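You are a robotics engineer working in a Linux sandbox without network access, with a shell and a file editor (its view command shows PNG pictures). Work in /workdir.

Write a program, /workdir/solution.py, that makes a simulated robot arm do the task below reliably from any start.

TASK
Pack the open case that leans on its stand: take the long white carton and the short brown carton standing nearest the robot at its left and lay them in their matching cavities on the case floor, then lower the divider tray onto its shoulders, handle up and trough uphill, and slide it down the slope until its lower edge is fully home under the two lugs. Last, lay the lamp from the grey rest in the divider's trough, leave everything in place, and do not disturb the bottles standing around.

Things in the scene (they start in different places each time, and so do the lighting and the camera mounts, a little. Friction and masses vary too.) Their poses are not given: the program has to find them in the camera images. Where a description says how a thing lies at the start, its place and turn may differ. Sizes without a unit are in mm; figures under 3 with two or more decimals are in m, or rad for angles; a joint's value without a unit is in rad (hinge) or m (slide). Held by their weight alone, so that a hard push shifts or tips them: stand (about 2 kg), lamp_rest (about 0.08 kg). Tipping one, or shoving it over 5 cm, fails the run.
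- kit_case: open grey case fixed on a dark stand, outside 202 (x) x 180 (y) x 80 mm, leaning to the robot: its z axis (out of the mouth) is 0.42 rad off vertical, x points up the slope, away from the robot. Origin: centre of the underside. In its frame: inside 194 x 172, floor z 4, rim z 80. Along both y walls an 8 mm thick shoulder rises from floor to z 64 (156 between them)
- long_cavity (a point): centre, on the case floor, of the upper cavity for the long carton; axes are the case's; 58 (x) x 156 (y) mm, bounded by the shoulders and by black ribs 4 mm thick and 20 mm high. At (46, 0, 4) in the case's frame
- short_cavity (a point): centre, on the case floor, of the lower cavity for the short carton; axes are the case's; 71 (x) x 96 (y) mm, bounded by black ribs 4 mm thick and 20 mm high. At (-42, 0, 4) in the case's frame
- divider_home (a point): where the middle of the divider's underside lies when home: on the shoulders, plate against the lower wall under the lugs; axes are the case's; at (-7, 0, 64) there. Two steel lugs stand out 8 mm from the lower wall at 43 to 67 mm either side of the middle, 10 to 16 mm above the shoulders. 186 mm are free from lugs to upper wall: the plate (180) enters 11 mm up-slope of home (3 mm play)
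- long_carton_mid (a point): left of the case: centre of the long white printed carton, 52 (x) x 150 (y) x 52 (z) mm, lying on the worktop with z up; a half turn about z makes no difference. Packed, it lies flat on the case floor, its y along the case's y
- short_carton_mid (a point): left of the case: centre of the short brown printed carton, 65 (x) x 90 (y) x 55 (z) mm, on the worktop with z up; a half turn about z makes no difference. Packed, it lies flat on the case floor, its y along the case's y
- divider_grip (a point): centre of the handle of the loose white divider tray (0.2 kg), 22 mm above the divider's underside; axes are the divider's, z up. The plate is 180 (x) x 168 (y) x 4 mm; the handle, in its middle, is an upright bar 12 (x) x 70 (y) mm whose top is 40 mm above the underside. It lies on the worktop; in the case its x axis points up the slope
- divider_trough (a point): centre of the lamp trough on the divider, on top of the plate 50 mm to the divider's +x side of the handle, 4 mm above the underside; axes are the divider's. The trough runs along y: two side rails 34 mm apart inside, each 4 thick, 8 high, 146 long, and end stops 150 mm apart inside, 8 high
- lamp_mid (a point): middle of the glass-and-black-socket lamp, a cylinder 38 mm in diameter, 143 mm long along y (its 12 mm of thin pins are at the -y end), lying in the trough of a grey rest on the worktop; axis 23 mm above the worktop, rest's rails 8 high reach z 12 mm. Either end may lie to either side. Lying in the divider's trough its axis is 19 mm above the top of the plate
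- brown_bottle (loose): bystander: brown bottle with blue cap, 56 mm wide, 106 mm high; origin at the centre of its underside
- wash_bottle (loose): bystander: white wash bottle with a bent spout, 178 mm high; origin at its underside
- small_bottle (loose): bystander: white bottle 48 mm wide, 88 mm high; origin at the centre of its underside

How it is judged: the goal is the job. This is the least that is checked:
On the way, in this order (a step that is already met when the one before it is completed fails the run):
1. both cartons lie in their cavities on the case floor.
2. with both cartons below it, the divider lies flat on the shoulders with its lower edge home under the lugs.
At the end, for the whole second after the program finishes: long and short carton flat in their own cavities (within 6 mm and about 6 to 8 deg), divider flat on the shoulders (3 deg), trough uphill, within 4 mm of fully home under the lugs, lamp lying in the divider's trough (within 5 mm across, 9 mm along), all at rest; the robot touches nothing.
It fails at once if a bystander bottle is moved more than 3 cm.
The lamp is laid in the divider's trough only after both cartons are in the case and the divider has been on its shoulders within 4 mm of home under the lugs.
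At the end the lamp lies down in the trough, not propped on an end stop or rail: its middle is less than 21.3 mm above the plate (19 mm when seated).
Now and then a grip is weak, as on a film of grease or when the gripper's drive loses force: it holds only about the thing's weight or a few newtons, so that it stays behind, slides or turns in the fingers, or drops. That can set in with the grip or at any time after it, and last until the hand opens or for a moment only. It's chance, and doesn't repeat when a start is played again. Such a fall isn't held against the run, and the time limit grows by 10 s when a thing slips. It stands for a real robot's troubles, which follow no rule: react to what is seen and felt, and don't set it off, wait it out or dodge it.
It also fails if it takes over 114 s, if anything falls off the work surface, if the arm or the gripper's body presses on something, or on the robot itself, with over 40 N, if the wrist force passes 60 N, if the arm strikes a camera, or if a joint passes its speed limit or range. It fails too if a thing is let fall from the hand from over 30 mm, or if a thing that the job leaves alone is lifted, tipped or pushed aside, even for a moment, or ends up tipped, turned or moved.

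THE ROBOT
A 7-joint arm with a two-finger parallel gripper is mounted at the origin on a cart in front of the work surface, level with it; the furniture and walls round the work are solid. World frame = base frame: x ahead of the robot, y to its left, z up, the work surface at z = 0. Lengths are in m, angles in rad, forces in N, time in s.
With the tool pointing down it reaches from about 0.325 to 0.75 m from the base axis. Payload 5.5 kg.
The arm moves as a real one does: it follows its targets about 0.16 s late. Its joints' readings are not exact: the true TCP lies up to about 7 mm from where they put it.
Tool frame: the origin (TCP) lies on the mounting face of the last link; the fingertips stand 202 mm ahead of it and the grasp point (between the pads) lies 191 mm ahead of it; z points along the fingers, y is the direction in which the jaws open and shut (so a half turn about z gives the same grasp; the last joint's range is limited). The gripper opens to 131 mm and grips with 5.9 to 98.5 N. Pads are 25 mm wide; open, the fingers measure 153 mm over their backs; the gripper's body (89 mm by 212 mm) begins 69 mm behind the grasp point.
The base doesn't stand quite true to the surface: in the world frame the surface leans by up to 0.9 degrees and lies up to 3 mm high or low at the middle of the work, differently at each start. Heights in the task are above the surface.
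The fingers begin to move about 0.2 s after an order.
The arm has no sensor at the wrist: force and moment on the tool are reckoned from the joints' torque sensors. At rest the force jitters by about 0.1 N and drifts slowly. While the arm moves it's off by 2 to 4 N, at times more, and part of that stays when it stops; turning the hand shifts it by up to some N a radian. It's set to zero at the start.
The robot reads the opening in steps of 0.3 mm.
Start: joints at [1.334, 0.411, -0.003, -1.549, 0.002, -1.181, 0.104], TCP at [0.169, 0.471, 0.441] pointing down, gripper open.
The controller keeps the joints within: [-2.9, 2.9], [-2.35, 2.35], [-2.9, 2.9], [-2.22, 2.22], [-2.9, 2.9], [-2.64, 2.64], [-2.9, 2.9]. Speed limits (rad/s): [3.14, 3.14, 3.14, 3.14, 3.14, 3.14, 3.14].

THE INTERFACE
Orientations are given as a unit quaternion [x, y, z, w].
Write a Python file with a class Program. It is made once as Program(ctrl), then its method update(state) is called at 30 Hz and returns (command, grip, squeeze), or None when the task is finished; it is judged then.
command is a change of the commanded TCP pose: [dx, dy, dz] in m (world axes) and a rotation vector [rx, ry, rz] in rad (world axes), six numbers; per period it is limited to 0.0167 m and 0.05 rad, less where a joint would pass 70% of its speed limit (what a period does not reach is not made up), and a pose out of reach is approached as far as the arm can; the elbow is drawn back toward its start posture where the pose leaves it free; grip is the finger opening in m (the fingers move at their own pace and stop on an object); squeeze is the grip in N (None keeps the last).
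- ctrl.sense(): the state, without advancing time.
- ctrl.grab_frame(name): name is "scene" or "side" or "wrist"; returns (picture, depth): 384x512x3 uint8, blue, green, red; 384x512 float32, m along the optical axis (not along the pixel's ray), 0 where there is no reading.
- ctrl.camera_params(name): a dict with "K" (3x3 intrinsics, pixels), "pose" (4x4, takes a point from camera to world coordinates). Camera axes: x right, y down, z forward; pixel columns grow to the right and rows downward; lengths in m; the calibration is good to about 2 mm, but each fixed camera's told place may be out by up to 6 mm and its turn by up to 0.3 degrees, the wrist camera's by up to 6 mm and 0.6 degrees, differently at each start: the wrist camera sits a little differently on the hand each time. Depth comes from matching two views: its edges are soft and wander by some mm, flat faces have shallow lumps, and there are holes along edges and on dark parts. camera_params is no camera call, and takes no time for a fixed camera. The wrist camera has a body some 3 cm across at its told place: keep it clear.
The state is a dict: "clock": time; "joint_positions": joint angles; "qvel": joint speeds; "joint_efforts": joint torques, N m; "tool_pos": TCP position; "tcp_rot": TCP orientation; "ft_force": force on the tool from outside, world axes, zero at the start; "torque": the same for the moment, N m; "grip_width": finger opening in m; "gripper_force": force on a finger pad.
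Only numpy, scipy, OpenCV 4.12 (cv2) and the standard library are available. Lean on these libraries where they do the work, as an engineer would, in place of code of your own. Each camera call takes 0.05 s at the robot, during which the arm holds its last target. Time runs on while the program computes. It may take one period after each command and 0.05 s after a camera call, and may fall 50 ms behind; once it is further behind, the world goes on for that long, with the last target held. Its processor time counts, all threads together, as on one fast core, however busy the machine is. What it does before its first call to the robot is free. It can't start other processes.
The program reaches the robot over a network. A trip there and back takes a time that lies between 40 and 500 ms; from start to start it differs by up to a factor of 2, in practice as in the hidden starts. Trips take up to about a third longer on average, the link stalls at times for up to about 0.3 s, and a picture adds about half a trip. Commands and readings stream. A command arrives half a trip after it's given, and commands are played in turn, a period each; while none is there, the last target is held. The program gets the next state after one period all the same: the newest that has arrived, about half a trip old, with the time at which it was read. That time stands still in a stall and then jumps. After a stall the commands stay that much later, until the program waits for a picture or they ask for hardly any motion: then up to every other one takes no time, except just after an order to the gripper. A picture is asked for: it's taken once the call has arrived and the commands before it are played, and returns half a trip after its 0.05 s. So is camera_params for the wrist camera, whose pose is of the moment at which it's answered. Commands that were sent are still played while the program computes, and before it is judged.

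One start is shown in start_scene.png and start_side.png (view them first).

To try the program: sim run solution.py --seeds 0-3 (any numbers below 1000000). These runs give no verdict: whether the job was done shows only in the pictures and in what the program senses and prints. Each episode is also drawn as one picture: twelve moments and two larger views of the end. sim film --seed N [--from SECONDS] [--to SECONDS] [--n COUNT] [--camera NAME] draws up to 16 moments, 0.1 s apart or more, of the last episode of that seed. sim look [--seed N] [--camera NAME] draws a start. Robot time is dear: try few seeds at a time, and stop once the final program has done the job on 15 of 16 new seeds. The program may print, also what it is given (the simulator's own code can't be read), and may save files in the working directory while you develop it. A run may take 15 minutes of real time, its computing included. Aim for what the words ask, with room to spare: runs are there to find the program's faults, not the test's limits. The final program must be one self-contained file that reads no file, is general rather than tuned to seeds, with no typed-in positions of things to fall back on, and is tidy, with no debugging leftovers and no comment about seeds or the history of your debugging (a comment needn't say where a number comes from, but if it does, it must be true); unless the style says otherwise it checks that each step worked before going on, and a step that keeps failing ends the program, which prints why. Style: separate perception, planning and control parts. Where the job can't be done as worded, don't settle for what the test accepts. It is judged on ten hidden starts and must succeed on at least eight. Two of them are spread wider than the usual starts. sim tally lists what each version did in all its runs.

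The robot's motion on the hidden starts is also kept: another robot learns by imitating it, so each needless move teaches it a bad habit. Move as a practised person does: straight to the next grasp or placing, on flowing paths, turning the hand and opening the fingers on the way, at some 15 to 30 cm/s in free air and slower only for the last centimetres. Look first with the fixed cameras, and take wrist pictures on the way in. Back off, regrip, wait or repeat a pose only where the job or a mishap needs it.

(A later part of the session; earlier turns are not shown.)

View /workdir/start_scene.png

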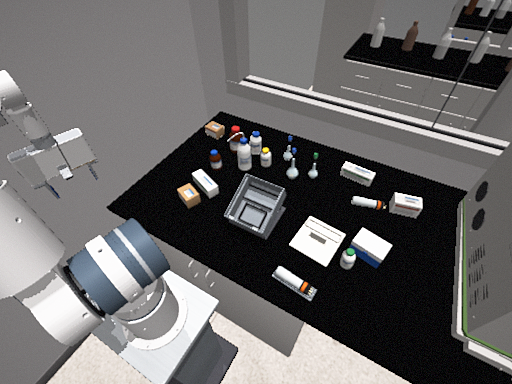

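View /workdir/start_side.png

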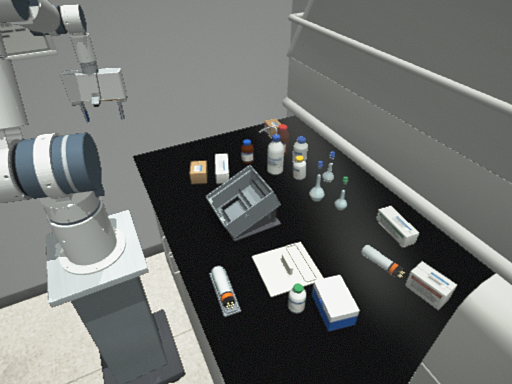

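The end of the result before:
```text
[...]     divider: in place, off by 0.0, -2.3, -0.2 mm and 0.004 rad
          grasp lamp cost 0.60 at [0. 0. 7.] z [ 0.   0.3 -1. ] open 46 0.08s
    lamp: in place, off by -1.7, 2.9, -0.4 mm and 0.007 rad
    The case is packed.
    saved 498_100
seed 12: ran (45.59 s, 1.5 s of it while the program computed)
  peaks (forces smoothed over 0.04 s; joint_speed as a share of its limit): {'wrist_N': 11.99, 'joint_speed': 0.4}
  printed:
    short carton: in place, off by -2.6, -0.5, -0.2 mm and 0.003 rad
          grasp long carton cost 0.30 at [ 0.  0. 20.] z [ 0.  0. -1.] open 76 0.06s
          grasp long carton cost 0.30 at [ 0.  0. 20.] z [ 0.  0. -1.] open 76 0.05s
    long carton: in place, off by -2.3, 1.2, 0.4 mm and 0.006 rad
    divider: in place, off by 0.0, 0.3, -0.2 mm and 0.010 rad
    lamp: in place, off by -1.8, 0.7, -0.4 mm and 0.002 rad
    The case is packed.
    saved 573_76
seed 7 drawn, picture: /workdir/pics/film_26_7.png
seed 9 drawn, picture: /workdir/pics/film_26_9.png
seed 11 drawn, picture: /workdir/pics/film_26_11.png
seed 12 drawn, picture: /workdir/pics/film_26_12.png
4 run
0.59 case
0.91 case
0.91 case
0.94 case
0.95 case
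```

```bash
cd /workdir; sed -n '/^seed 9: ran/,/^seed 12: ran/p' data/log2.txt | tail -n +19 | cut -c1-150; python3 dev/fp.py 595_-19 498_100; python3 dev/show.py 595_-19 7,8;  python3 dev/tl.py 595_-19 30.5 36; echo; python3 dev/tl.py 498_100 30.5 35
```

View /workdir/pics/a.png

View /workdir/pics/b.png

```text
       t=20.10 look [ 0.   0.1 -0. ] w 51.9 q [0.09, 0.42, -0.09, -1.8, 0.15, -0.53, -1.78]
          fit long carton score 0.98 moved [ 0.3 -2.4 -0.1] [-3.8  7.6 -1.2]
          fit case score 0.99 moved [ 4.2  1.3 -2.1] [  4.1 -15.4   1.1]
       t=23.91 look [ 0.7  0.3 -0.8] w 61.9 q [0.1, 0.38, -0.11, -1.81, 0.18, -0.53, -1.81]
          fit case score 0.98 moved [-4.5  0.4  1.7] [-0.2  9.8 -0.2]
          fit long carton score 0.98 moved [-2.6  0.4 -1.4] [-3.6 -4.7  0.3]
    long carton: in place, off by -2.6, 0.4, 0.6 mm and 0.006 rad
          grasp divider cost 0.00 at [ 0.  0. 23.] z [ 0.  0. -1.] open 36 0.02s
       t=26.34 look [ 1.  -0.1  0.6] w 36.1 q [-0.49, 0.75, 0.0, -1.33, -0.0, -1.06, -1.99]
          fit divider score 1.00 moved [ 7.9 -5.5  1.8] [-1.   1.5 -4.8]
          grasp divider cost 0.00 at [ 0.  0. 23.] z [ 0.  0. -1.] open 36 0.02s
       t=30.89 look [ 0.1 -0.3 -0.1] w 11.9 q [-0.09, 0.37, -0.01, -1.91, 0.21, -0.46, -1.95]
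          fit divider score 0.98 moved [ 0.6 -0.3  0.6] [-2.8 -2.   0. ]
          fit case score 0.99 moved [ 5.6 -1.7 -1.3] [-2.5 -7.1 -0.2]
       t=35.15 look [-0.1  0.3 -1.5] w 21.9 q [0.11, 0.34, -0.13, -1.95, 0.22, -0.45, -1.87]
          fit case score 0.59 moved [-7.3 -9.3  6.1] [ 0.9 -4.2  3.9]
    Stopped: the case is not where it was.
    saved 595_-19
seed 11: ran (47.17 s, 1.58 s of it while the program computed)
  peaks (forces smoothed over 0.04 s; joint_speed as a share of its limit): {'wrist_N': 15.63, 'joint_speed': 0.7}
  printed:
          grasp short carton cost 0.00 at [ 0.  0. 11.] z [ 0.  0. -1.] open 89 0.03s
       t=3.37 look [ 0.2 -0.1 -0.1] w 89.0 q [0.59, 0.73, 0.1, -1.32, -0.08, -1.09, -0.92]
          fit short carton score 0.99 moved [10.5 11.3  2.6] [  2.7 -16.3  86.1]
          grasp short carton cost 0.00 at [ 0.  0. 11.] z [ 0.  0. -1.] open 89 0.03s
       t=7.96 look [-0.4 -0.9 -0.5] w 65.0 q [1.22, 0.5, -0.64, -2.2, -0.08, -0.24, -0.64]
          fit short carton score 0.98 moved [ 0.6 -0.8 -0.5] [-11.3  -0.5 -11.3]
          fit case score 0.99 moved [ 5.3 -1.9 -1.4] [ -5.5 -10.4 -13.3]
       t=13.11 look [ 0.1  0.8 -1.7] w 75.1 q [1.31, 0.56, -0.77, -2.12, 0.21, -0.3, -0.91]
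          fit case score 0.99 moved [1.  0.9 2.4] [ 2.4 -0.9  0.9]
          fit short carton score 1.00 moved [-2.4 -0.3 -2.4] [-10.3   1.3  -3.1]
    short carton: in place, off by -2.4, -0.3, -0.4 mm and 0.011 rad
          grasp long carton cost 0.00 at [ 0.  0. 11.] z [ 0.  0. -1.] open 76 0.07s
       t=15.42 look [ 1.2  0.5 -0.6] w 76.1 q [0.92, 0.75, -0.14, -1.36, 0.1, -1.04, -0.92]
          fit long carton score 0.99 moved [10.2  7.7  1.2] [ -0.8 -17.3   5.9]
          grasp long carton cost 0.00 at [ 0.  0. 11.] z [ 0.  0. -1.] open 76 0.03s
       t=20.04 look [ 0.6 -0.   0.2] w 51.9 q [0.92, 0.45, -0.51, -2.0, -0.13, -0.4, -0.78]
          fit long carton score 0.99 moved [ 0.6 -2.2  1.5] [-0. 16.  3.]
          fit case score 0.99 moved [ 0.4  0.9 -3.3] [ 1.9 -8.1  3. ]
       t=23.62 look [-0.   0.6 -1.2] w 61.9 q [1.04, 0.49, -0.64, -1.98, -0.01, -0.4, -0.85]
          fit case score 0.98 moved [-1.1 -1.   1.2] [-3.5  7.5 -2. ]
          fit long carton score 1.00 moved [-2.7  1.2 -1.6] [-0.1 -3.8  1.4]
    long carton: in place, off by -2.7, 1.2, 0.4 mm and 0.004 rad
          grasp divider cost 0.00 at [ 0.  0. 23.] z [ 0.  0. -1.] open 36 0.02s
       t=26.24 look [0.8 0.5 1.4] w 36.1 q [-0.35, 0.83, 0.08, -1.16, -0.07, -1.15, -1.91]
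          fit divider score 1.00 moved [ 6.9 -1.2  1.4] [ -4.4 -24.4   1.8]
          grasp divider cost 0.00 at [ 0.  0. 23.] z [ 0.  0. -1.] open 36 0.02s
       t=30.96 look [-0.8 -0.6 -0.5] w 11.9 q [0.96, 0.43, -0.57, -2.17, -0.12, -0.26, -0.8]
          fit divider score 0.98 moved [ 0.9 -1.2  0.2] [ 1.2 -3.3  0.4]
          fit case score 0.95 moved [ 0.8 -1.1  1. ] [-17.6 -10.   -3.1]
       t=35.20 look [-0.1  0.3 -1.2] w 21.9 q [1.23, 0.53, -0.72, -2.07, 0.03, -0.36, -0.76]
          fit case score 0.91 moved [0.7 2.1 0.8] [18.5  3.9  4.8]
          fit divider score 0.99 moved [ 0.  -2.3 -0.2] [ 2.6 -2.3  0.1]
    divider: in place, off by 0.0, -2.3, -0.2 mm and 0.004 rad
          grasp lamp cost 0.60 at [0. 0. 7.] z [ 0.   0.3 -1. ] open 46 0.08s
       t=37.77 look [0. 0. 0.] w 45.9 q [-1.1, 0.35, 0.46, -2.07, 0.43, -0.79, -2.89]
          fit lamp score 1.00 moved [14.8 -2.7 -1.1] [ -4.7   0.1 -21.6]
          grasp lamp cost 0.00 at [0. 0. 3.] z [ 0.  0. -1.] open 60 0.03s
       t=42.90 look [-0.2  0.2 -0.7] w 35.9 q [0.89, 0.39, -0.45, -2.07, -0.29, -0.38, -0.63]
          fit lamp score 1.00 moved [ 0.4 -2.   1.4] [-3.   0.  -4.5]
          fit case score 0.96 moved [-1.   0.5 -3.1] [2.2 1.5 0.4]
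       t=45.62 look [-0.7  1.  -2.2] w 45.9 q [0.96, 0.42, -0.53, -2.03, -0.15, -0.4, -0.75]
          fit case score 0.95 moved [-0.3 -1.7  2.2] [-4.   0.4 -1. ]
          fit lamp score 1.00 moved [-1.2  2.9 -1.9] [ 6.6 -0.  -1.1]
    lamp: in place, off by -1.7, 2.9, -0.4 mm and 0.007 rad
    The case is packed.
    saved 498_100
seed 12: ran (45.59 s, 1.5 s of it while the program computed)
30.52 [ -0.6 -43.7 137.6] [ -0.9 -44.3 138.7] F [-1.3  0.8 -1.5] 0.0 11.9 16.0 rot [-0.5 -0.5 -1.5] [-0.1, 0.36, -0.0, -1.92, 0.2, -0.46, -1.94]
31.12 [ -0.4 -42.4 137.3] [ -0.1 -44.1 137.5] F [-1.   1.1 -1.4] 0.0 11.9 16.0 rot [-0.6 -0.9 -0.3] [-0.09, 0.37, -0.01, -1.91, 0.21, -0.46, -1.95]
31.19 [ -0.  -38.2 136.3] [ -0.  -44.2 137.5] F [-1.   1.1 -1.3] 0.0 11.9 16.0 rot [-0.7 -0.6 -0.4] [-0.09, 0.37, -0.01, -1.91, 0.21, -0.46, -1.95]
31.24 [  0.6 -31.1 134.8] [ -0.  -44.2 137.5] F [-0.9  1.2 -1.4] 0.0 11.9 16.0 rot [-0.7  0.3 -0.4] [-0.09, 0.37, -0.01, -1.91, 0.21, -0.46, -1.95]
31.33 [  1.4 -22.7 132.9] [ -0.3 -44.1 137.5] F [-1.   1.2 -1.3] 0.0 11.9 16.0 rot [-0.5  1.9 -0.4] [-0.09, 0.37, -0.01, -1.91, 0.21, -0.46, -1.95]
31.39 [  2.1 -14.4 131. ] [ -0.3 -44.1 137.5] F [-1.1  1.  -1.2] 0.0 11.9 16.0 rot [-0.7  2.9 -0.6] [-0.09, 0.37, -0.01, -1.91, 0.21, -0.46, -1.95]
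31.46 [  2.8  -6.9 128.9] [ -0.4 -43.7 137.4] F [-1.   0.8 -0.7] 0.0 11.9 16.0 rot [-0.9  4.   0. ] [-0.09, 0.37, -0.02, -1.91, 0.21, -0.46, -1.95]
31.52 [  3.3  -2.2 126.5] [ -0.7 -41.7 137.1] F [-2.   0.2 -0.7] 0.0 11.9 16.0 rot [-0.4  6.  -0.8] [-0.08, 0.37, -0.02, -1.91, 0.21, -0.46, -1.94]
31.58 [  3.4  -0.4 123.7] [  0.6 -37.8 136.4] F [-2.7 -0.8 -0.9] 0.0 11.9 16.0 rot [ 0.1  4.4 -3.5] [-0.07, 0.37, -0.02, -1.91, 0.21, -0.46, -1.93]
31.67 [  3.4  -0.2 121. ] [  4.4 -28.8 134.9] F [-0.5  0.8 -1.4] 0.0 11.9 16.0 rot [ 1.  -1.8 -4.8] [-0.04, 0.38, -0.03, -1.91, 0.21, -0.45, -1.91]
31.72 [  3.4  -0.2 118.4] [  4.7 -22.4 133.4] F [-1.8  0.8 -1.8] 0.0 11.9 16.0 rot [ 1.9 -1.7 -3.6] [-0.02, 0.38, -0.04, -1.92, 0.2, -0.44, -1.9]
31.79 [  3.4  -0.2 115.7] [  5.2 -13.  131.2] F [-2.3  0.5 -2. ] 0.0 11.9 16.0 rot [ 2.8 -1.8 -1.8] [0.01, 0.38, -0.05, -1.92, 0.2, -0.43, -1.87]
31.86 [  3.4  -0.2 113. ] [  6.   -5.7 129. ] F [-2.   0.6 -2.1] 0.0 11.9 16.0 rot [ 3.7 -2.7  0.1] [0.04, 0.39, -0.06, -1.92, 0.19, -0.42, -1.86]
31.93 [  3.4  -0.2 110.4] [  6.2  -0.9 126.2] F [-1.4  1.6 -2.2] 0.0 11.9 16.0 rot [ 3.6 -3.   1.9] [0.05, 0.4, -0.06, -1.93, 0.19, -0.41, -1.84]
32.00 [  3.4  -0.2 107.7] [  5.4   0.3 123.3] F [-1.3  0.9 -2.8] 0.0 11.9 16.0 rot [ 2.6 -1.8  1.5] [0.06, 0.4, -0.07, -1.93, 0.19, -0.41, -1.84]
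32.06 [  3.4  -0.2 105. ] [  4.7   0.  120.9] F [-1.1  0.8 -2.7] 0.0 11.9 16.0 rot [ 1.4 -0.9  0.8] [0.06, 0.41, -0.07, -1.93, 0.19, -0.4, -1.84]
32.12 [  3.4  -0.2 102.4] [  4.3  -0.7 118.2] F [-1.1  0.2 -2.7] 0.0 11.9 16.0 rot [-0.1 -0.3  0.4] [0.06, 0.41, -0.07, -1.93, 0.19, -0.39, -1.84]
32.19 [ 3.4 -0.2 99.7] [  4.   -1.  115.6] F [-1.4  1.5 -2.9] 0.0 11.9 16.0 rot [-1.1  0.3  0.5] [0.06, 0.42, -0.07, -1.93, 0.19, -0.39, -1.84]
32.27 [ 3.4 -0.2 97. ] [  3.4  -1.5 112.7] F [-1.4  1.  -2.8] 0.0 11.9 16.0 rot [-2.2  0.9  0.5] [0.06, 0.43, -0.07, -1.93, 0.19, -0.38, -1.84]
32.33 [ 3.4 -0.2 94.4] [  2.9  -1.4 110.3] F [-1.4  1.1 -2.7] 0.0 11.9 16.0 rot [-2.   1.4 -0.1] [0.06, 0.43, -0.07, -1.93, 0.19, -0.38, -1.84]
32.39 [ 3.4 -0.2 91.7] [  2.3  -1.4 107.7] F [-1.   1.  -2.4] 0.0 11.9 16.0 rot [-2.   2.1 -0.5] [0.06, 0.44, -0.07, -1.93, 0.2, -0.37, -1.84]
32.47 [ 3.4 -0.2 89.6] [  1.5  -1.6 104.7] F [-1.4  1.  -2.2] 0.0 11.9 16.0 rot [-2.4  2.9 -0.8] [0.06, 0.44, -0.07, -1.93, 0.2, -0.37, -1.85]
32.48 [ 3.4 -0.2 88.3] [  1.4  -1.6 104.4] F [-1.2  1.1 -2. ] 0.0 11.9 16.0 rot [-2.4  3.  -0.8] [0.06, 0.45, -0.07, -1.93, 0.2, -0.37, -1.85]
32.59 [ 3.4 -0.2 87.9] [ 0.9 -1.7 99.7] F [-2.1  1.1  1.5] 0.0 11.9 16.0 rot [-2.3  3.4 -1.4] [0.06, 0.46, -0.06, -1.93, 0.2, -0.36, -1.85]
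32.66 [ 3.4 -0.2 87.9] [ 1.4 -1.1 96.9] F [-2.6  0.9  1.3] 22.0 11.9 16.0 rot [-1.4  3.  -1.2] [0.06, 0.46, -0.06, -1.92, 0.21, -0.35, -1.85]
32.73 [ 3.4 -0.2 87.9] [ 2.1 -0.9 94.4] F [-4.   4.7 29.8] 22.0 11.9 16.0 rot [-0.8  2.6 -0.9] [0.06, 0.47, -0.06, -1.92, 0.21, -0.35, -1.85]
32.78 [ 3.4 -0.2 87.9] [ 3.4 -1.3 93.8] F [-3.1  3.  28.4] 22.0 11.9 16.0 rot [-1.4  0.2 -0.2] [0.05, 0.47, -0.06, -1.92, 0.21, -0.35, -1.86]
32.86 [ 3.4 -0.2 87.9] [ 6.3 -2.1 92.4] F [ 2.8  2.6 30.5] 22.0 11.9 16.0 rot [-2.8 -5.6  0. ] [0.05, 0.47, -0.06, -1.92, 0.21, -0.34, -1.86]
32.92 [ 3.4 -0.2 87.9] [ 7.2 -2.3 91.3] F [ 2.7 -0.5 12.7] 22.0 12.1 6.0 rot [-3.3 -7.3 -0. ] [0.05, 0.48, -0.06, -1.92, 0.21, -0.34, -1.86]
32.98 [ 3.4 -0.2 87.9] [ 5.4 -1.8 89.4] F [ 1.4  0.1 10.8] 22.0 11.9 6.0 rot [-2.4 -3.8 -0.5] [0.05, 0.48, -0.06, -1.92, 0.21, -0.34, -1.86]
33.05 [ 3.4 -0.2 87.9] [ 4.9 -1.7 88.8] F [ 1.8 -0.3 11.8] 22.0 11.9 6.0 rot [-2.1 -2.9 -0.7] [0.05, 0.48, -0.06, -1.92, 0.21, -0.34, -1.86]
33.12 [ 3.4 -0.2 87.9] [ 4.7 -1.5 88.4] F [ 0.9 -1.   1.3] 22.0 12.9 0.0 rot [-1.7 -2.5 -0.7] [0.05, 0.48, -0.06, -1.92, 0.22, -0.34, -1.86]
33.20 [ 3.4 -0.2 87.9] [ 3.4 -0.8 87.5] F [-0.3 -0.3 -0.7] 22.0 19.9 0.0 rot [-0.4 -0.1 -0.9] [0.05, 0.48, -0.06, -1.92, 0.22, -0.34, -1.86]
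33.24 [ 2.3 -0.2 87.9] [ 3.8 -1.1 87.6] F [ 0.6 -1.1 -0.5] 22.0 21.2 0.0 rot [-0.7 -0.9 -1.2] [0.05, 0.48, -0.06, -1.92, 0.22, -0.34, -1.86]
33.32 [-0.3 -0.2 87.9] [ 3.7 -0.7 87.4] F [-0.3 -0.2 -1. ] 22.0 21.9 0.0 rot [ 0.  -0.6 -0.9] [0.05, 0.48, -0.06, -1.92, 0.22, -0.34, -1.87]
33.40 [-3.3 -0.2 87.9] [ 4.2 -0.7 87.5] F [-0.4 -0.7 -1.2] 22.0 21.9 0.0 rot [ 0.1 -1.6 -1.2] [0.05, 0.48, -0.06, -1.92, 0.22, -0.34, -1.87]
33.46 [-6.3 -0.2 87.9] [ 4.4 -0.5 87.4] F [-0.6 -0.6 -1.1] 22.0 21.9 0.0 rot [ 0.5 -1.8 -1.1] [0.05, 0.48, -0.06, -1.92, 0.22, -0.34, -1.87]
33.51 [-8.9 -0.2 87.9] [ 4.6 -0.2 87.3] F [-0.4 -0.6 -1.1] 22.0 21.9 0.0 rot [ 0.9 -2.2 -0.6] [0.05, 0.48, -0.06, -1.91, 0.22, -0.34, -1.87]
33.59 [-10.4  -0.2  87.9] [ 4.5  0.5 87.3] F [-0.1 -0.2 -1.1] 22.0 21.9 0.0 rot [ 1.5 -2.   0.4] [0.06, 0.48, -0.06, -1.91, 0.22, -0.34, -1.87]
33.66 [-11.5  -0.2  87.9] [ 4.3  0.1 87.5] F [ 0.1 -0.3 -0.6] 22.0 21.9 0.0 rot [ 1.1 -2.3  0.4] [0.06, 0.48, -0.06, -1.91, 0.23, -0.34, -1.87]
33.71 [-12.5  -0.2  87.9] [ 3.8  0.  87.5] F [ 1.2 -0.2 -0.4] 22.0 21.9 0.0 rot [ 1.1 -2.1  0.7] [0.06, 0.48, -0.06, -1.92, 0.23, -0.34, -1.87]
33.79 [-13.2  -0.2  87.9] [-1.1  0.3 86.5] F [-0.4 -0.3 -0.2] 22.0 21.9 0.0 rot [1.3 1.4 0.8] [0.06, 0.48, -0.06, -1.93, 0.23, -0.33, -1.88]
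33.86 [-13.4  -0.2  87.9] [-1.6  0.4 86.2] F [9.2 2.2 5.3] 22.0 22.2 5.0 rot [ 0.3 -3.5  2.8] [0.06, 0.48, -0.06, -1.93, 0.24, -0.32, -1.88]
33.92 [-13.2  -0.2  87.9] [-2.4  0.9 86.3] F [10.6  3.2  5. ] 22.0 22.2 5.5 rot [ 0.2 -6.1  4.1] [0.06, 0.48, -0.06, -1.94, 0.24, -0.31, -1.89]
33.99 [-12.6  -0.2  87.9] [-3.8  0.5 86.8] F [10.2  2.   9.3] 22.0 22.2 5.8 rot [-0.5 -7.6  4.1] [0.06, 0.48, -0.06, -1.94, 0.24, -0.31, -1.89]
34.06 [-11.4  -0.2  88.4] [-4.5  0.8 86.9] F [10.8  2.6  8.8] 22.0 22.2 6.0 rot [-0.3 -8.9  5.1] [0.06, 0.48, -0.06, -1.95, 0.24, -0.31, -1.9]
34.12 [-10.3  -0.2  90.6] [-5.5  1.1 86.9] F [10.9  2.9  8.2] 22.0 24.0 6.0 rot [-0.1 -9.   5.4] [0.06, 0.48, -0.06, -1.95, 0.25, -0.3, -1.9]
34.19 [-9.6 -0.2 95.6] [-6.5  1.1 86.9] F [10.5  1.7  8.4] 22.0 26.1 6.0 rot [-0.1 -8.8  5.3] [0.06, 0.48, -0.06, -1.95, 0.25, -0.3, -1.9]
34.26 [ -9.5  -0.2 103. ] [-6.7  1.1 86.9] F [11.   1.4  9. ] 22.0 26.6 6.0 rot [-0.  -9.1  5.4] [0.06, 0.48, -0.06, -1.95, 0.25, -0.3, -1.9]
34.33 [ -9.5  -0.2 112.6] [-6.7  1.1 86.9] F [11.1  1.9  8.4] 22.0 26.3 6.0 rot [ 0.1 -9.3  5.3] [0.06, 0.48, -0.06, -1.95, 0.25, -0.3, -1.9]
34.39 [ -9.5  -0.2 124.4] [-7.1  1.  86.9] F [10.8  4.3  7.6] 22.0 27.3 6.0 rot [ 0.1 -8.8  4.8] [0.06, 0.48, -0.06, -1.95, 0.25, -0.3, -1.9]
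34.46 [ -9.5  -0.2 137.4] [-7.2  0.7 87.1] F [11.3  4.6  8.1] 22.0 26.8 6.1 rot [-0.4 -8.4  4.5] [0.06, 0.48, -0.06, -1.95, 0.25, -0.3, -1.9]
34.52 [ -9.5  -0.2 147.9] [-8.3  0.2 88.1] F [10.8  0.9 -1. ] 22.0 25.3 5.3 rot [-0.5 -5.3  3.6] [0.06, 0.48, -0.07, -1.95, 0.25, -0.31, -1.9]
34.59 [ -9.5  -0.2 153.4] [-11.9   0.2  91.2] F [ 2.8 -0.2 -4.2] 22.0 23.0 1.7 rot [0.7 2.9 0.9] [0.06, 0.47, -0.07, -1.95, 0.25, -0.32, -1.9]
34.66 [ -9.5  -0.2 154.9] [-14.2   0.5  96.9] F [-0.4  1.5 -2.8] 22.0 22.2 0.7 rot [ 2.2  8.2 -3.1] [0.07, 0.46, -0.08, -1.95, 0.25, -0.34, -1.9]
34.73 [ -9.5  -0.2 155. ] [-13.6   0.4 106. ] F [-0.6  0.5 -1.8] 22.0 22.2 0.0 rot [ 1.9  7.9 -3.5] [0.07, 0.44, -0.09, -1.95, 0.25, -0.36, -1.89]
34.79 [ -9.5  -0.2 155. ] [-12.4  -0.  117.7] F [-0.2 -0.3 -1.2] 22.0 21.9 0.0 rot [ 1.2  5.7 -2.4] [0.08, 0.41, -0.1, -1.95, 0.24, -0.38, -1.89]

30.52 [  4.7 -46.2 134.7] [  6.5 -43.3 136.7] F [-0.4 -0.  -0. ] 0.0 11.9 15.9 rot [ 9.  -1.3  1.1] [0.95, 0.41, -0.56, -2.17, -0.14, -0.26, -0.78]
30.57 [  4.7 -46.2 134.7] [  6.1 -44.7 136.2] F [-0.2  0.2 -0.3] 0.0 11.9 15.9 rot [ 6.4 -0.9 -2. ] [0.95, 0.42, -0.56, -2.17, -0.14, -0.26, -0.78]
30.66 [  4.3 -46.6 134.6] [  5.4 -46.2 135.4] F [ 0.1  0.2 -0.1] 0.0 11.9 15.9 rot [ 3.4 -0.8 -4.5] [0.95, 0.42, -0.57, -2.17, -0.14, -0.26, -0.78]
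31.18 [  4.2 -45.3 134.4] [  4.5 -46.3 134.5] F [-0.5  0.1  0.1] 0.0 11.9 15.9 rot [ 0.9 -0.3  0.2] [0.96, 0.43, -0.58, -2.17, -0.12, -0.26, -0.8]
31.23 [  4.1 -41.  133.8] [  4.7 -46.2 134.5] F [-0.5  0.  -0.1] 0.0 11.9 15.9 rot [2.7 0.2 0.6] [0.96, 0.43, -0.58, -2.17, -0.12, -0.26, -0.8]
31.31 [  4.  -33.7 132.9] [  4.8 -46.1 134.6] F [-0.7 -0.2 -0.2] 0.0 11.9 15.9 rot [5.6 1.2 1.1] [0.96, 0.43, -0.58, -2.17, -0.12, -0.26, -0.8]
31.37 [  3.8 -25.2 131.7] [  4.8 -46.1 134.6] F [-0.8 -0.1 -0.1] 0.0 11.9 15.9 rot [8.9 2.4 1.6] [0.96, 0.43, -0.58, -2.17, -0.12, -0.26, -0.8]
31.43 [  3.6 -16.6 130.6] [  4.9 -46.  134.6] F [-0.8 -0.2 -0. ] 0.0 11.9 15.9 rot [12.3  3.6  1.9] [0.96, 0.43, -0.58, -2.17, -0.12, -0.26, -0.8]
31.49 [  3.4  -8.4 129.3] [  5.1 -45.4 134.6] F [-0.8 -0.6 -0.3] 0.0 11.9 15.9 rot [15.4  4.3  2. ] [0.97, 0.43, -0.58, -2.17, -0.12, -0.26, -0.8]
31.57 [  3.2  -2.5 127.5] [  5.8 -41.7 134.2] F [-0.9 -2.1 -0.3] 0.0 11.9 15.9 rot [17.7  3.1  2.1] [0.98, 0.44, -0.58, -2.16, -0.11, -0.26, -0.8]
31.63 [  3.2   0.3 125.1] [  6.  -36.5 133.6] F [ 0.2 -1.9 -0.5] 0.0 11.9 15.9 rot [17.7  2.2  1.7] [0.99, 0.45, -0.59, -2.15, -0.11, -0.26, -0.78]
31.70 [  3.1   0.8 122.4] [  5.5 -29.1 132.5] F [ 0.  -1.  -0.6] 0.0 11.9 15.9 rot [14.4  2.2  2.4] [1.01, 0.47, -0.59, -2.14, -0.1, -0.27, -0.77]
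31.77 [  3.1   0.8 119.7] [  4.8 -19.6 131. ] F [-0.2 -0.3 -0.5] 0.0 11.9 15.9 rot [10.6  1.5  3.7] [1.04, 0.49, -0.6, -2.12, -0.1, -0.27, -0.75]
31.83 [  3.1   0.8 117. ] [  4.4 -12.2 129.8] F [ 0.1  0.1 -1.1] 0.0 11.9 15.9 rot [7.9 0.7 4.8] [1.05, 0.5, -0.6, -2.11, -0.09, -0.28, -0.74]
31.90 [  3.1   0.8 114.3] [  4.   -4.9 128.2] F [-0.2 -0.2  0.6] 0.0 11.9 15.9 rot [ 5.6 -0.4  6. ] [1.07, 0.52, -0.6, -2.1, -0.09, -0.28, -0.72]
31.97 [  3.1   0.8 111.7] [  3.8  -0.5 126.2] F [-0.5  0.9 -0.2] 0.0 11.9 15.9 rot [ 3.4 -1.1  6.2] [1.07, 0.53, -0.6, -2.09, -0.08, -0.28, -0.72]
32.03 [  3.1   0.8 109. ] [  3.5  -1.  124.2] F [-0.5 -0.5 -0.2] 0.0 11.9 15.9 rot [-2.  -0.2  3.4] [1.07, 0.54, -0.6, -2.09, -0.08, -0.28, -0.71]
32.09 [  3.1   0.8 106.3] [  3.4  -1.3 122.5] F [-1.4 -0.6 -0.3] 0.0 11.9 15.9 rot [-3.5 -0.6  1.5] [1.07, 0.55, -0.6, -2.09, -0.08, -0.28, -0.71]
32.17 [  3.1   0.8 103.7] [  4.4  -1.1 119.8] F [-0.6 -1.4 -0.2] 0.0 11.9 15.9 rot [-2.7 -2.5 -3.1] [1.06, 0.55, -0.6, -2.09, -0.07, -0.27, -0.71]
32.24 [  3.1   0.8 101. ] [  4.2  -0.1 116.6] F [-0.9 -0.5 -0.1] 0.0 11.9 15.9 rot [-1.5 -1.9 -2.1] [1.06, 0.56, -0.59, -2.09, -0.07, -0.26, -0.72]
32.30 [ 3.1  0.8 98.3] [  4.1   0.4 114.1] F [-1.1 -0.9  0. ] 0.0 11.9 15.9 rot [-0.7 -1.7 -1.6] [1.05, 0.57, -0.59, -2.09, -0.07, -0.26, -0.72]
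32.38 [ 3.1  0.8 95.7] [  4.1   0.7 110.9] F [-0.7 -1.3 -0.1] 0.0 11.9 15.9 rot [-0.4 -1.5 -1.4] [1.04, 0.57, -0.58, -2.09, -0.06, -0.25, -0.73]
32.43 [ 3.1  0.8 93. ] [  4.2   0.8 108.4] F [-1.2 -1.2 -0.4] 0.0 11.9 15.9 rot [-0.2 -1.5 -1.2] [1.04, 0.58, -0.58, -2.09, -0.06, -0.24, -0.73]
32.51 [ 3.1  0.8 90.6] [  4.1   1.  105.4] F [-1.2 -0.7 -0.5] 0.0 11.9 15.9 rot [ 0.  -1.4 -0.8] [1.03, 0.58, -0.57, -2.09, -0.06, -0.23, -0.73]
32.57 [ 3.1  0.8 89. ] [  4.1   1.1 103. ] F [-1.5 -0.7  0.2] 0.0 11.9 15.9 rot [ 0.1 -1.3 -0.6] [1.02, 0.59, -0.57, -2.09, -0.05, -0.23, -0.74]
32.64 [ 3.1  0.8 88.4] [ 4.   1.1 99.9] F [-0.6 -0.7  0.4] 0.0 11.9 15.9 rot [ 0.2 -1.1 -0.3] [1.02, 0.6, -0.56, -2.09, -0.05, -0.22, -0.74]
32.71 [ 3.1  0.8 88.3] [ 3.8  1.1 97.2] F [-0.4 -0.4  0.3] 0.0 11.9 15.9 rot [ 0.2 -1.  -0.1] [1.01, 0.6, -0.56, -2.09, -0.05, -0.21, -0.75]
32.76 [ 3.1  0.8 88.3] [ 3.9  1.2 95.2] F [-0.3 -0.6  0.2] 22.0 11.9 15.9 rot [ 0.3 -1.1 -0. ] [1.01, 0.61, -0.56, -2.09, -0.04, -0.21, -0.75]
32.83 [ 3.1  0.8 88.3] [ 4.   1.4 92.7] F [-0.9 -0.  -0.1] 22.0 11.9 15.9 rot [ 0.5 -1.3  0.2] [1.0, 0.61, -0.55, -2.09, -0.04, -0.2, -0.76]
32.90 [ 3.1  0.8 88.3] [ 3.9  1.3 90.3] F [-1.   0.1 -0.2] 22.0 11.9 15.9 rot [ 0.1 -0.9  0.2] [0.99, 0.62, -0.55, -2.09, -0.04, -0.2, -0.76]
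32.98 [ 3.1  0.8 88.3] [ 3.8  1.1 89. ] F [-0.6  0.3 -0.1] 22.0 11.9 6.0 rot [-0.1 -0.7  0.2] [0.99, 0.62, -0.55, -2.09, -0.03, -0.19, -0.76]
33.03 [ 3.1  0.8 88.3] [ 3.8  1.2 88.6] F [-0.7  0.1 -0.2] 22.0 11.9 6.0 rot [ 0.1 -0.9  0.2] [0.99, 0.62, -0.55, -2.09, -0.03, -0.19, -0.77]
33.10 [ 3.1  0.8 88.3] [ 3.8  1.6 88.4] F [-1.   0.5  0.2] 22.0 11.9 6.0 rot [ 0.8 -0.9  0.5] [0.99, 0.62, -0.55, -2.09, -0.03, -0.19, -0.77]
33.17 [ 3.1  0.8 88.3] [ 3.9  1.9 88.3] F [-0.5 -0.   1.9] 22.0 15.7 0.0 rot [ 1.5 -1.1  0.5] [0.99, 0.62, -0.55, -2.09, -0.02, -0.19, -0.77]
33.23 [ 2.7  0.8 88.3] [ 3.9  2.1 88.2] F [-0.8  0.1  2. ] 22.0 19.9 0.1 rot [ 2.  -1.   0.5] [0.99, 0.62, -0.55, -2.09, -0.02, -0.19, -0.78]
33.30 [ 0.8  0.8 88.3] [ 3.8  2.4 88.1] F [-0.7 -0.1  1.6] 22.0 21.7 0.2 rot [ 2.5 -0.9  0.6] [0.99, 0.62, -0.55, -2.08, -0.02, -0.19, -0.78]
33.35 [-2.1  0.8 88.3] [ 3.7  2.5 87.9] F [-0.9 -0.3  1.7] 22.0 21.9 0.2 rot [ 2.7 -0.7  0.6] [0.99, 0.62, -0.55, -2.08, -0.01, -0.19, -0.78]
33.43 [-5.1  0.8 88.3] [ 3.6  2.8 87.7] F [-0.6 -0.5  1.6] 22.0 21.9 0.2 rot [ 3.1 -0.6  0.7] [0.99, 0.62, -0.55, -2.08, -0.01, -0.19, -0.78]
33.49 [-8.   0.8 88.3] [ 3.5  2.9 87.6] F [-0.6 -0.3  1.3] 22.0 21.9 0.2 rot [ 3.4 -0.5  0.7] [0.99, 0.62, -0.55, -2.08, -0.01, -0.19, -0.79]
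33.58 [-10.1   0.8  88.3] [ 3.4  2.7 87.6] F [-0.5 -0.   0.7] 22.0 21.9 0.3 rot [ 3.1 -0.7 -0. ] [0.99, 0.63, -0.55, -2.08, -0.0, -0.19, -0.79]
33.64 [-11.3   0.8  88.3] [ 2.9  2.5 88. ] F [-0.3 -0.9  0.5] 22.0 21.9 0.2 rot [ 2.2 -1.3 -1. ] [1.0, 0.63, -0.55, -2.08, 0.0, -0.19, -0.79]
33.71 [-12.3   0.8  88.3] [ 2.   3.5 88.3] F [ 0.2 -0.3  1.2] 22.0 21.9 0.1 rot [ 3.3 -2.9 -0.8] [1.0, 0.63, -0.56, -2.08, 0.01, -0.19, -0.79]
33.77 [-13.2   0.8  88.3] [-0.4  3.7 88.4] F [-0.8 -0.1  1.4] 22.0 21.9 0.2 rot [ 3.7 -3.3  0. ] [1.01, 0.63, -0.56, -2.09, 0.01, -0.19, -0.79]
33.83 [-13.8   0.8  88.3] [-4.1  3.  88.3] F [-0.5 -0.8  1.7] 22.0 21.9 0.0 rot [ 2.6 -2.1  0.8] [1.02, 0.63, -0.56, -2.09, 0.02, -0.18, -0.79]
33.91 [-13.9   0.8  88.3] [-7.4  2.6 88.3] F [ 0.6 -0.6  1.4] 22.0 21.9 0.0 rot [ 1.8 -1.4  1.1] [1.03, 0.64, -0.57, -2.1, 0.02, -0.18, -0.79]
33.97 [-13.8   0.8  88.3] [-9.1  2.4 88.3] F [ 0.5 -0.7  1.7] 22.0 21.9 0.0 rot [ 1.6 -1.4  1.4] [1.03, 0.64, -0.57, -2.1, 0.03, -0.17, -0.79]
34.04 [-13.4   0.8  88.3] [-10.5   2.3  88.3] F [ 0.7 -0.7  1.9] 22.0 21.9 0.0 rot [ 1.5 -1.4  1.2] [1.04, 0.64, -0.57, -2.11, 0.03, -0.17, -0.79]
34.11 [-12.4   0.8  88.4] [-11.6   2.   88.3] F [ 0.5 -1.2  2. ] 22.0 21.9 0.0 rot [ 1.3 -1.4  0.9] [1.04, 0.64, -0.57, -2.11, 0.04, -0.17, -0.79]
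34.17 [-11.2   0.8  89.6] [-12.1   1.9  88.3] F [ 1.9 -1.6  1.2] 22.0 21.9 0.7 rot [ 1.3 -1.7  0.8] [1.04, 0.64, -0.57, -2.11, 0.04, -0.17, -0.8]
34.23 [-10.3   0.8  93.1] [-12.2   1.9  88.4] F [ 2.8 -1.3  1.3] 22.0 21.9 1.0 rot [ 1.6 -2.2  0.6] [1.04, 0.64, -0.58, -2.11, 0.04, -0.17, -0.8]
34.31 [-9.9  0.8 99.4] [-12.2   1.9  88.4] F [ 3.2 -0.5  1.4] 22.0 21.9 1.3 rot [ 1.8 -2.5  0.5] [1.04, 0.64, -0.58, -2.11, 0.04, -0.17, -0.8]
34.37 [ -9.9   0.8 107.9] [-12.2   1.9  88.4] F [ 3.6 -0.1  1.5] 22.0 21.9 1.5 rot [ 2.  -2.6  0.8] [1.04, 0.64, -0.58, -2.11, 0.05, -0.17, -0.8]
34.42 [ -9.9   0.8 118.6] [-12.2   1.9  88.4] F [3.8 0.1 1.8] 22.0 21.9 1.7 rot [ 2.3 -2.7  1.7] [1.04, 0.64, -0.58, -2.11, 0.05, -0.17, -0.8]
34.50 [ -9.9   0.8 131.3] [-12.3   1.   88.6] F [4.3 1.3 2. ] 22.0 21.9 2.0 rot [ 0.1 -1.4  2.8] [1.04, 0.64, -0.58, -2.11, 0.05, -0.17, -0.81]
34.57 [ -9.9   0.8 143.4] [-12.5  -1.3  89.6] F [ 3.3  0.4 -1. ] 22.0 21.9 1.4 rot [-6.   1.8  2.1] [1.05, 0.64, -0.58, -2.1, 0.05, -0.18, -0.81]
34.62 [ -9.9   0.8 151.4] [-12.7  -2.4  92.4] F [ 0.4 -0.6 -1.4] 22.0 21.9 0.6 rot [-8.7  3.7  1.9] [1.05, 0.64, -0.59, -2.1, 0.05, -0.19, -0.81]
34.70 [ -9.9   0.8 154.5] [-11.9  -2.3 101.1] F [-1.1 -0.1 -0.5] 22.0 21.9 0.0 rot [-8.   3.5  1.5] [1.07, 0.62, -0.61, -2.1, 0.05, -0.22, -0.81]
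34.77 [ -9.9   0.8 155. ] [-11.7  -1.6 110.8] F [-0.1  0.2  0.2] 22.0 21.9 0.0 rot [-5.9  3.1 -1.7] [1.1, 0.6, -0.62, -2.1, 0.05, -0.24, -0.8]
34.84 [ -9.9   0.8 155. ] [-11.8  -1.2 123.4] F [0.2 0.4 1.2] 22.0 21.9 0.0 rot [-4.7  3.2 -3. ] [1.14, 0.58, -0.65, -2.09, 0.05, -0.28, -0.79]
```

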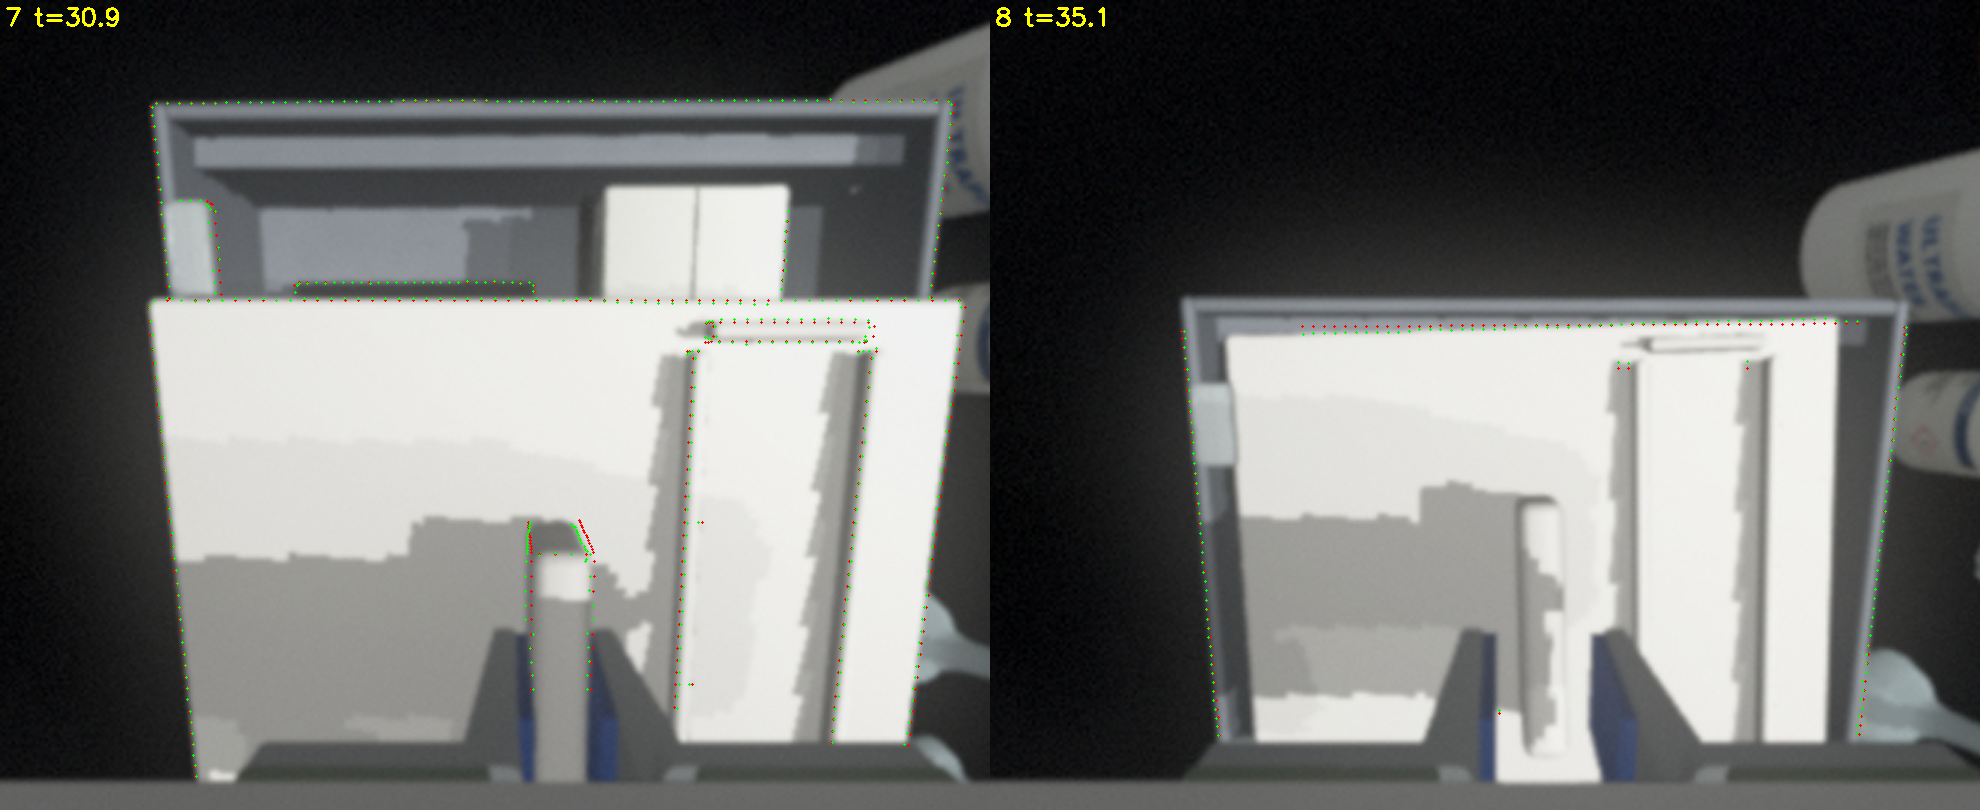

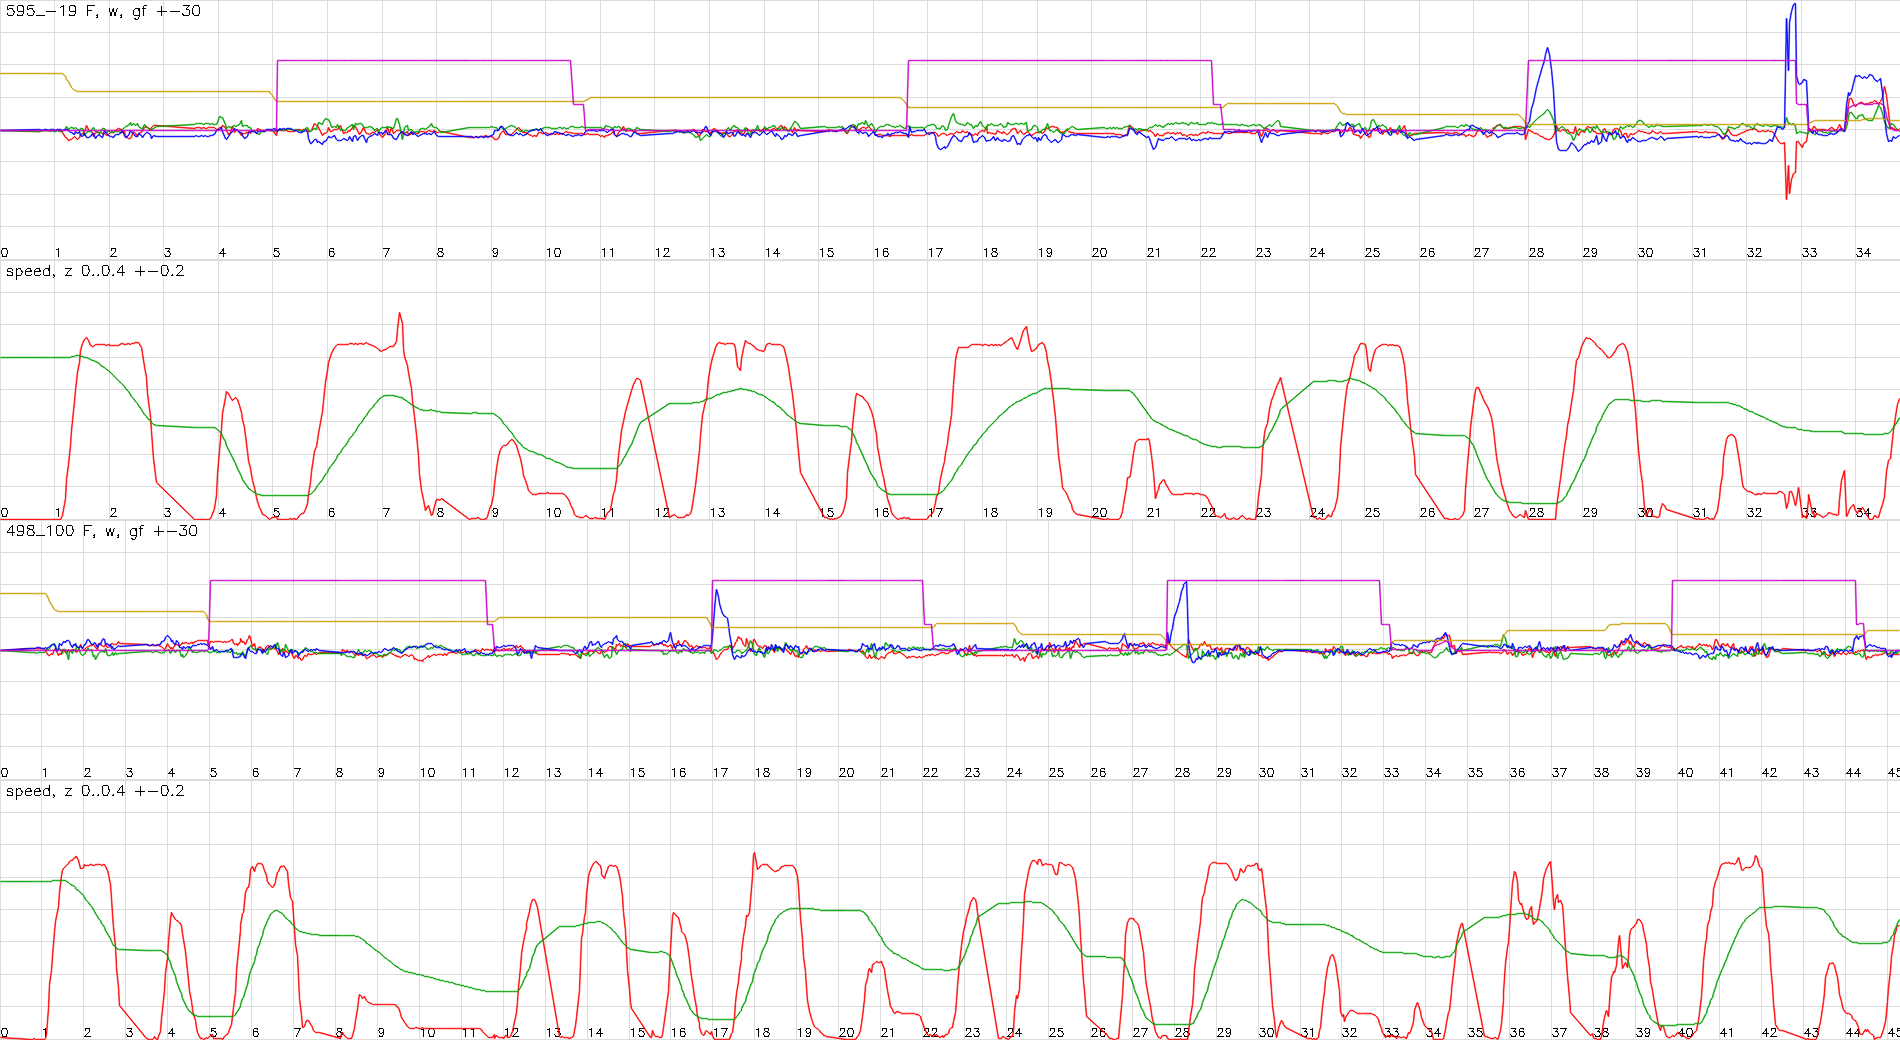

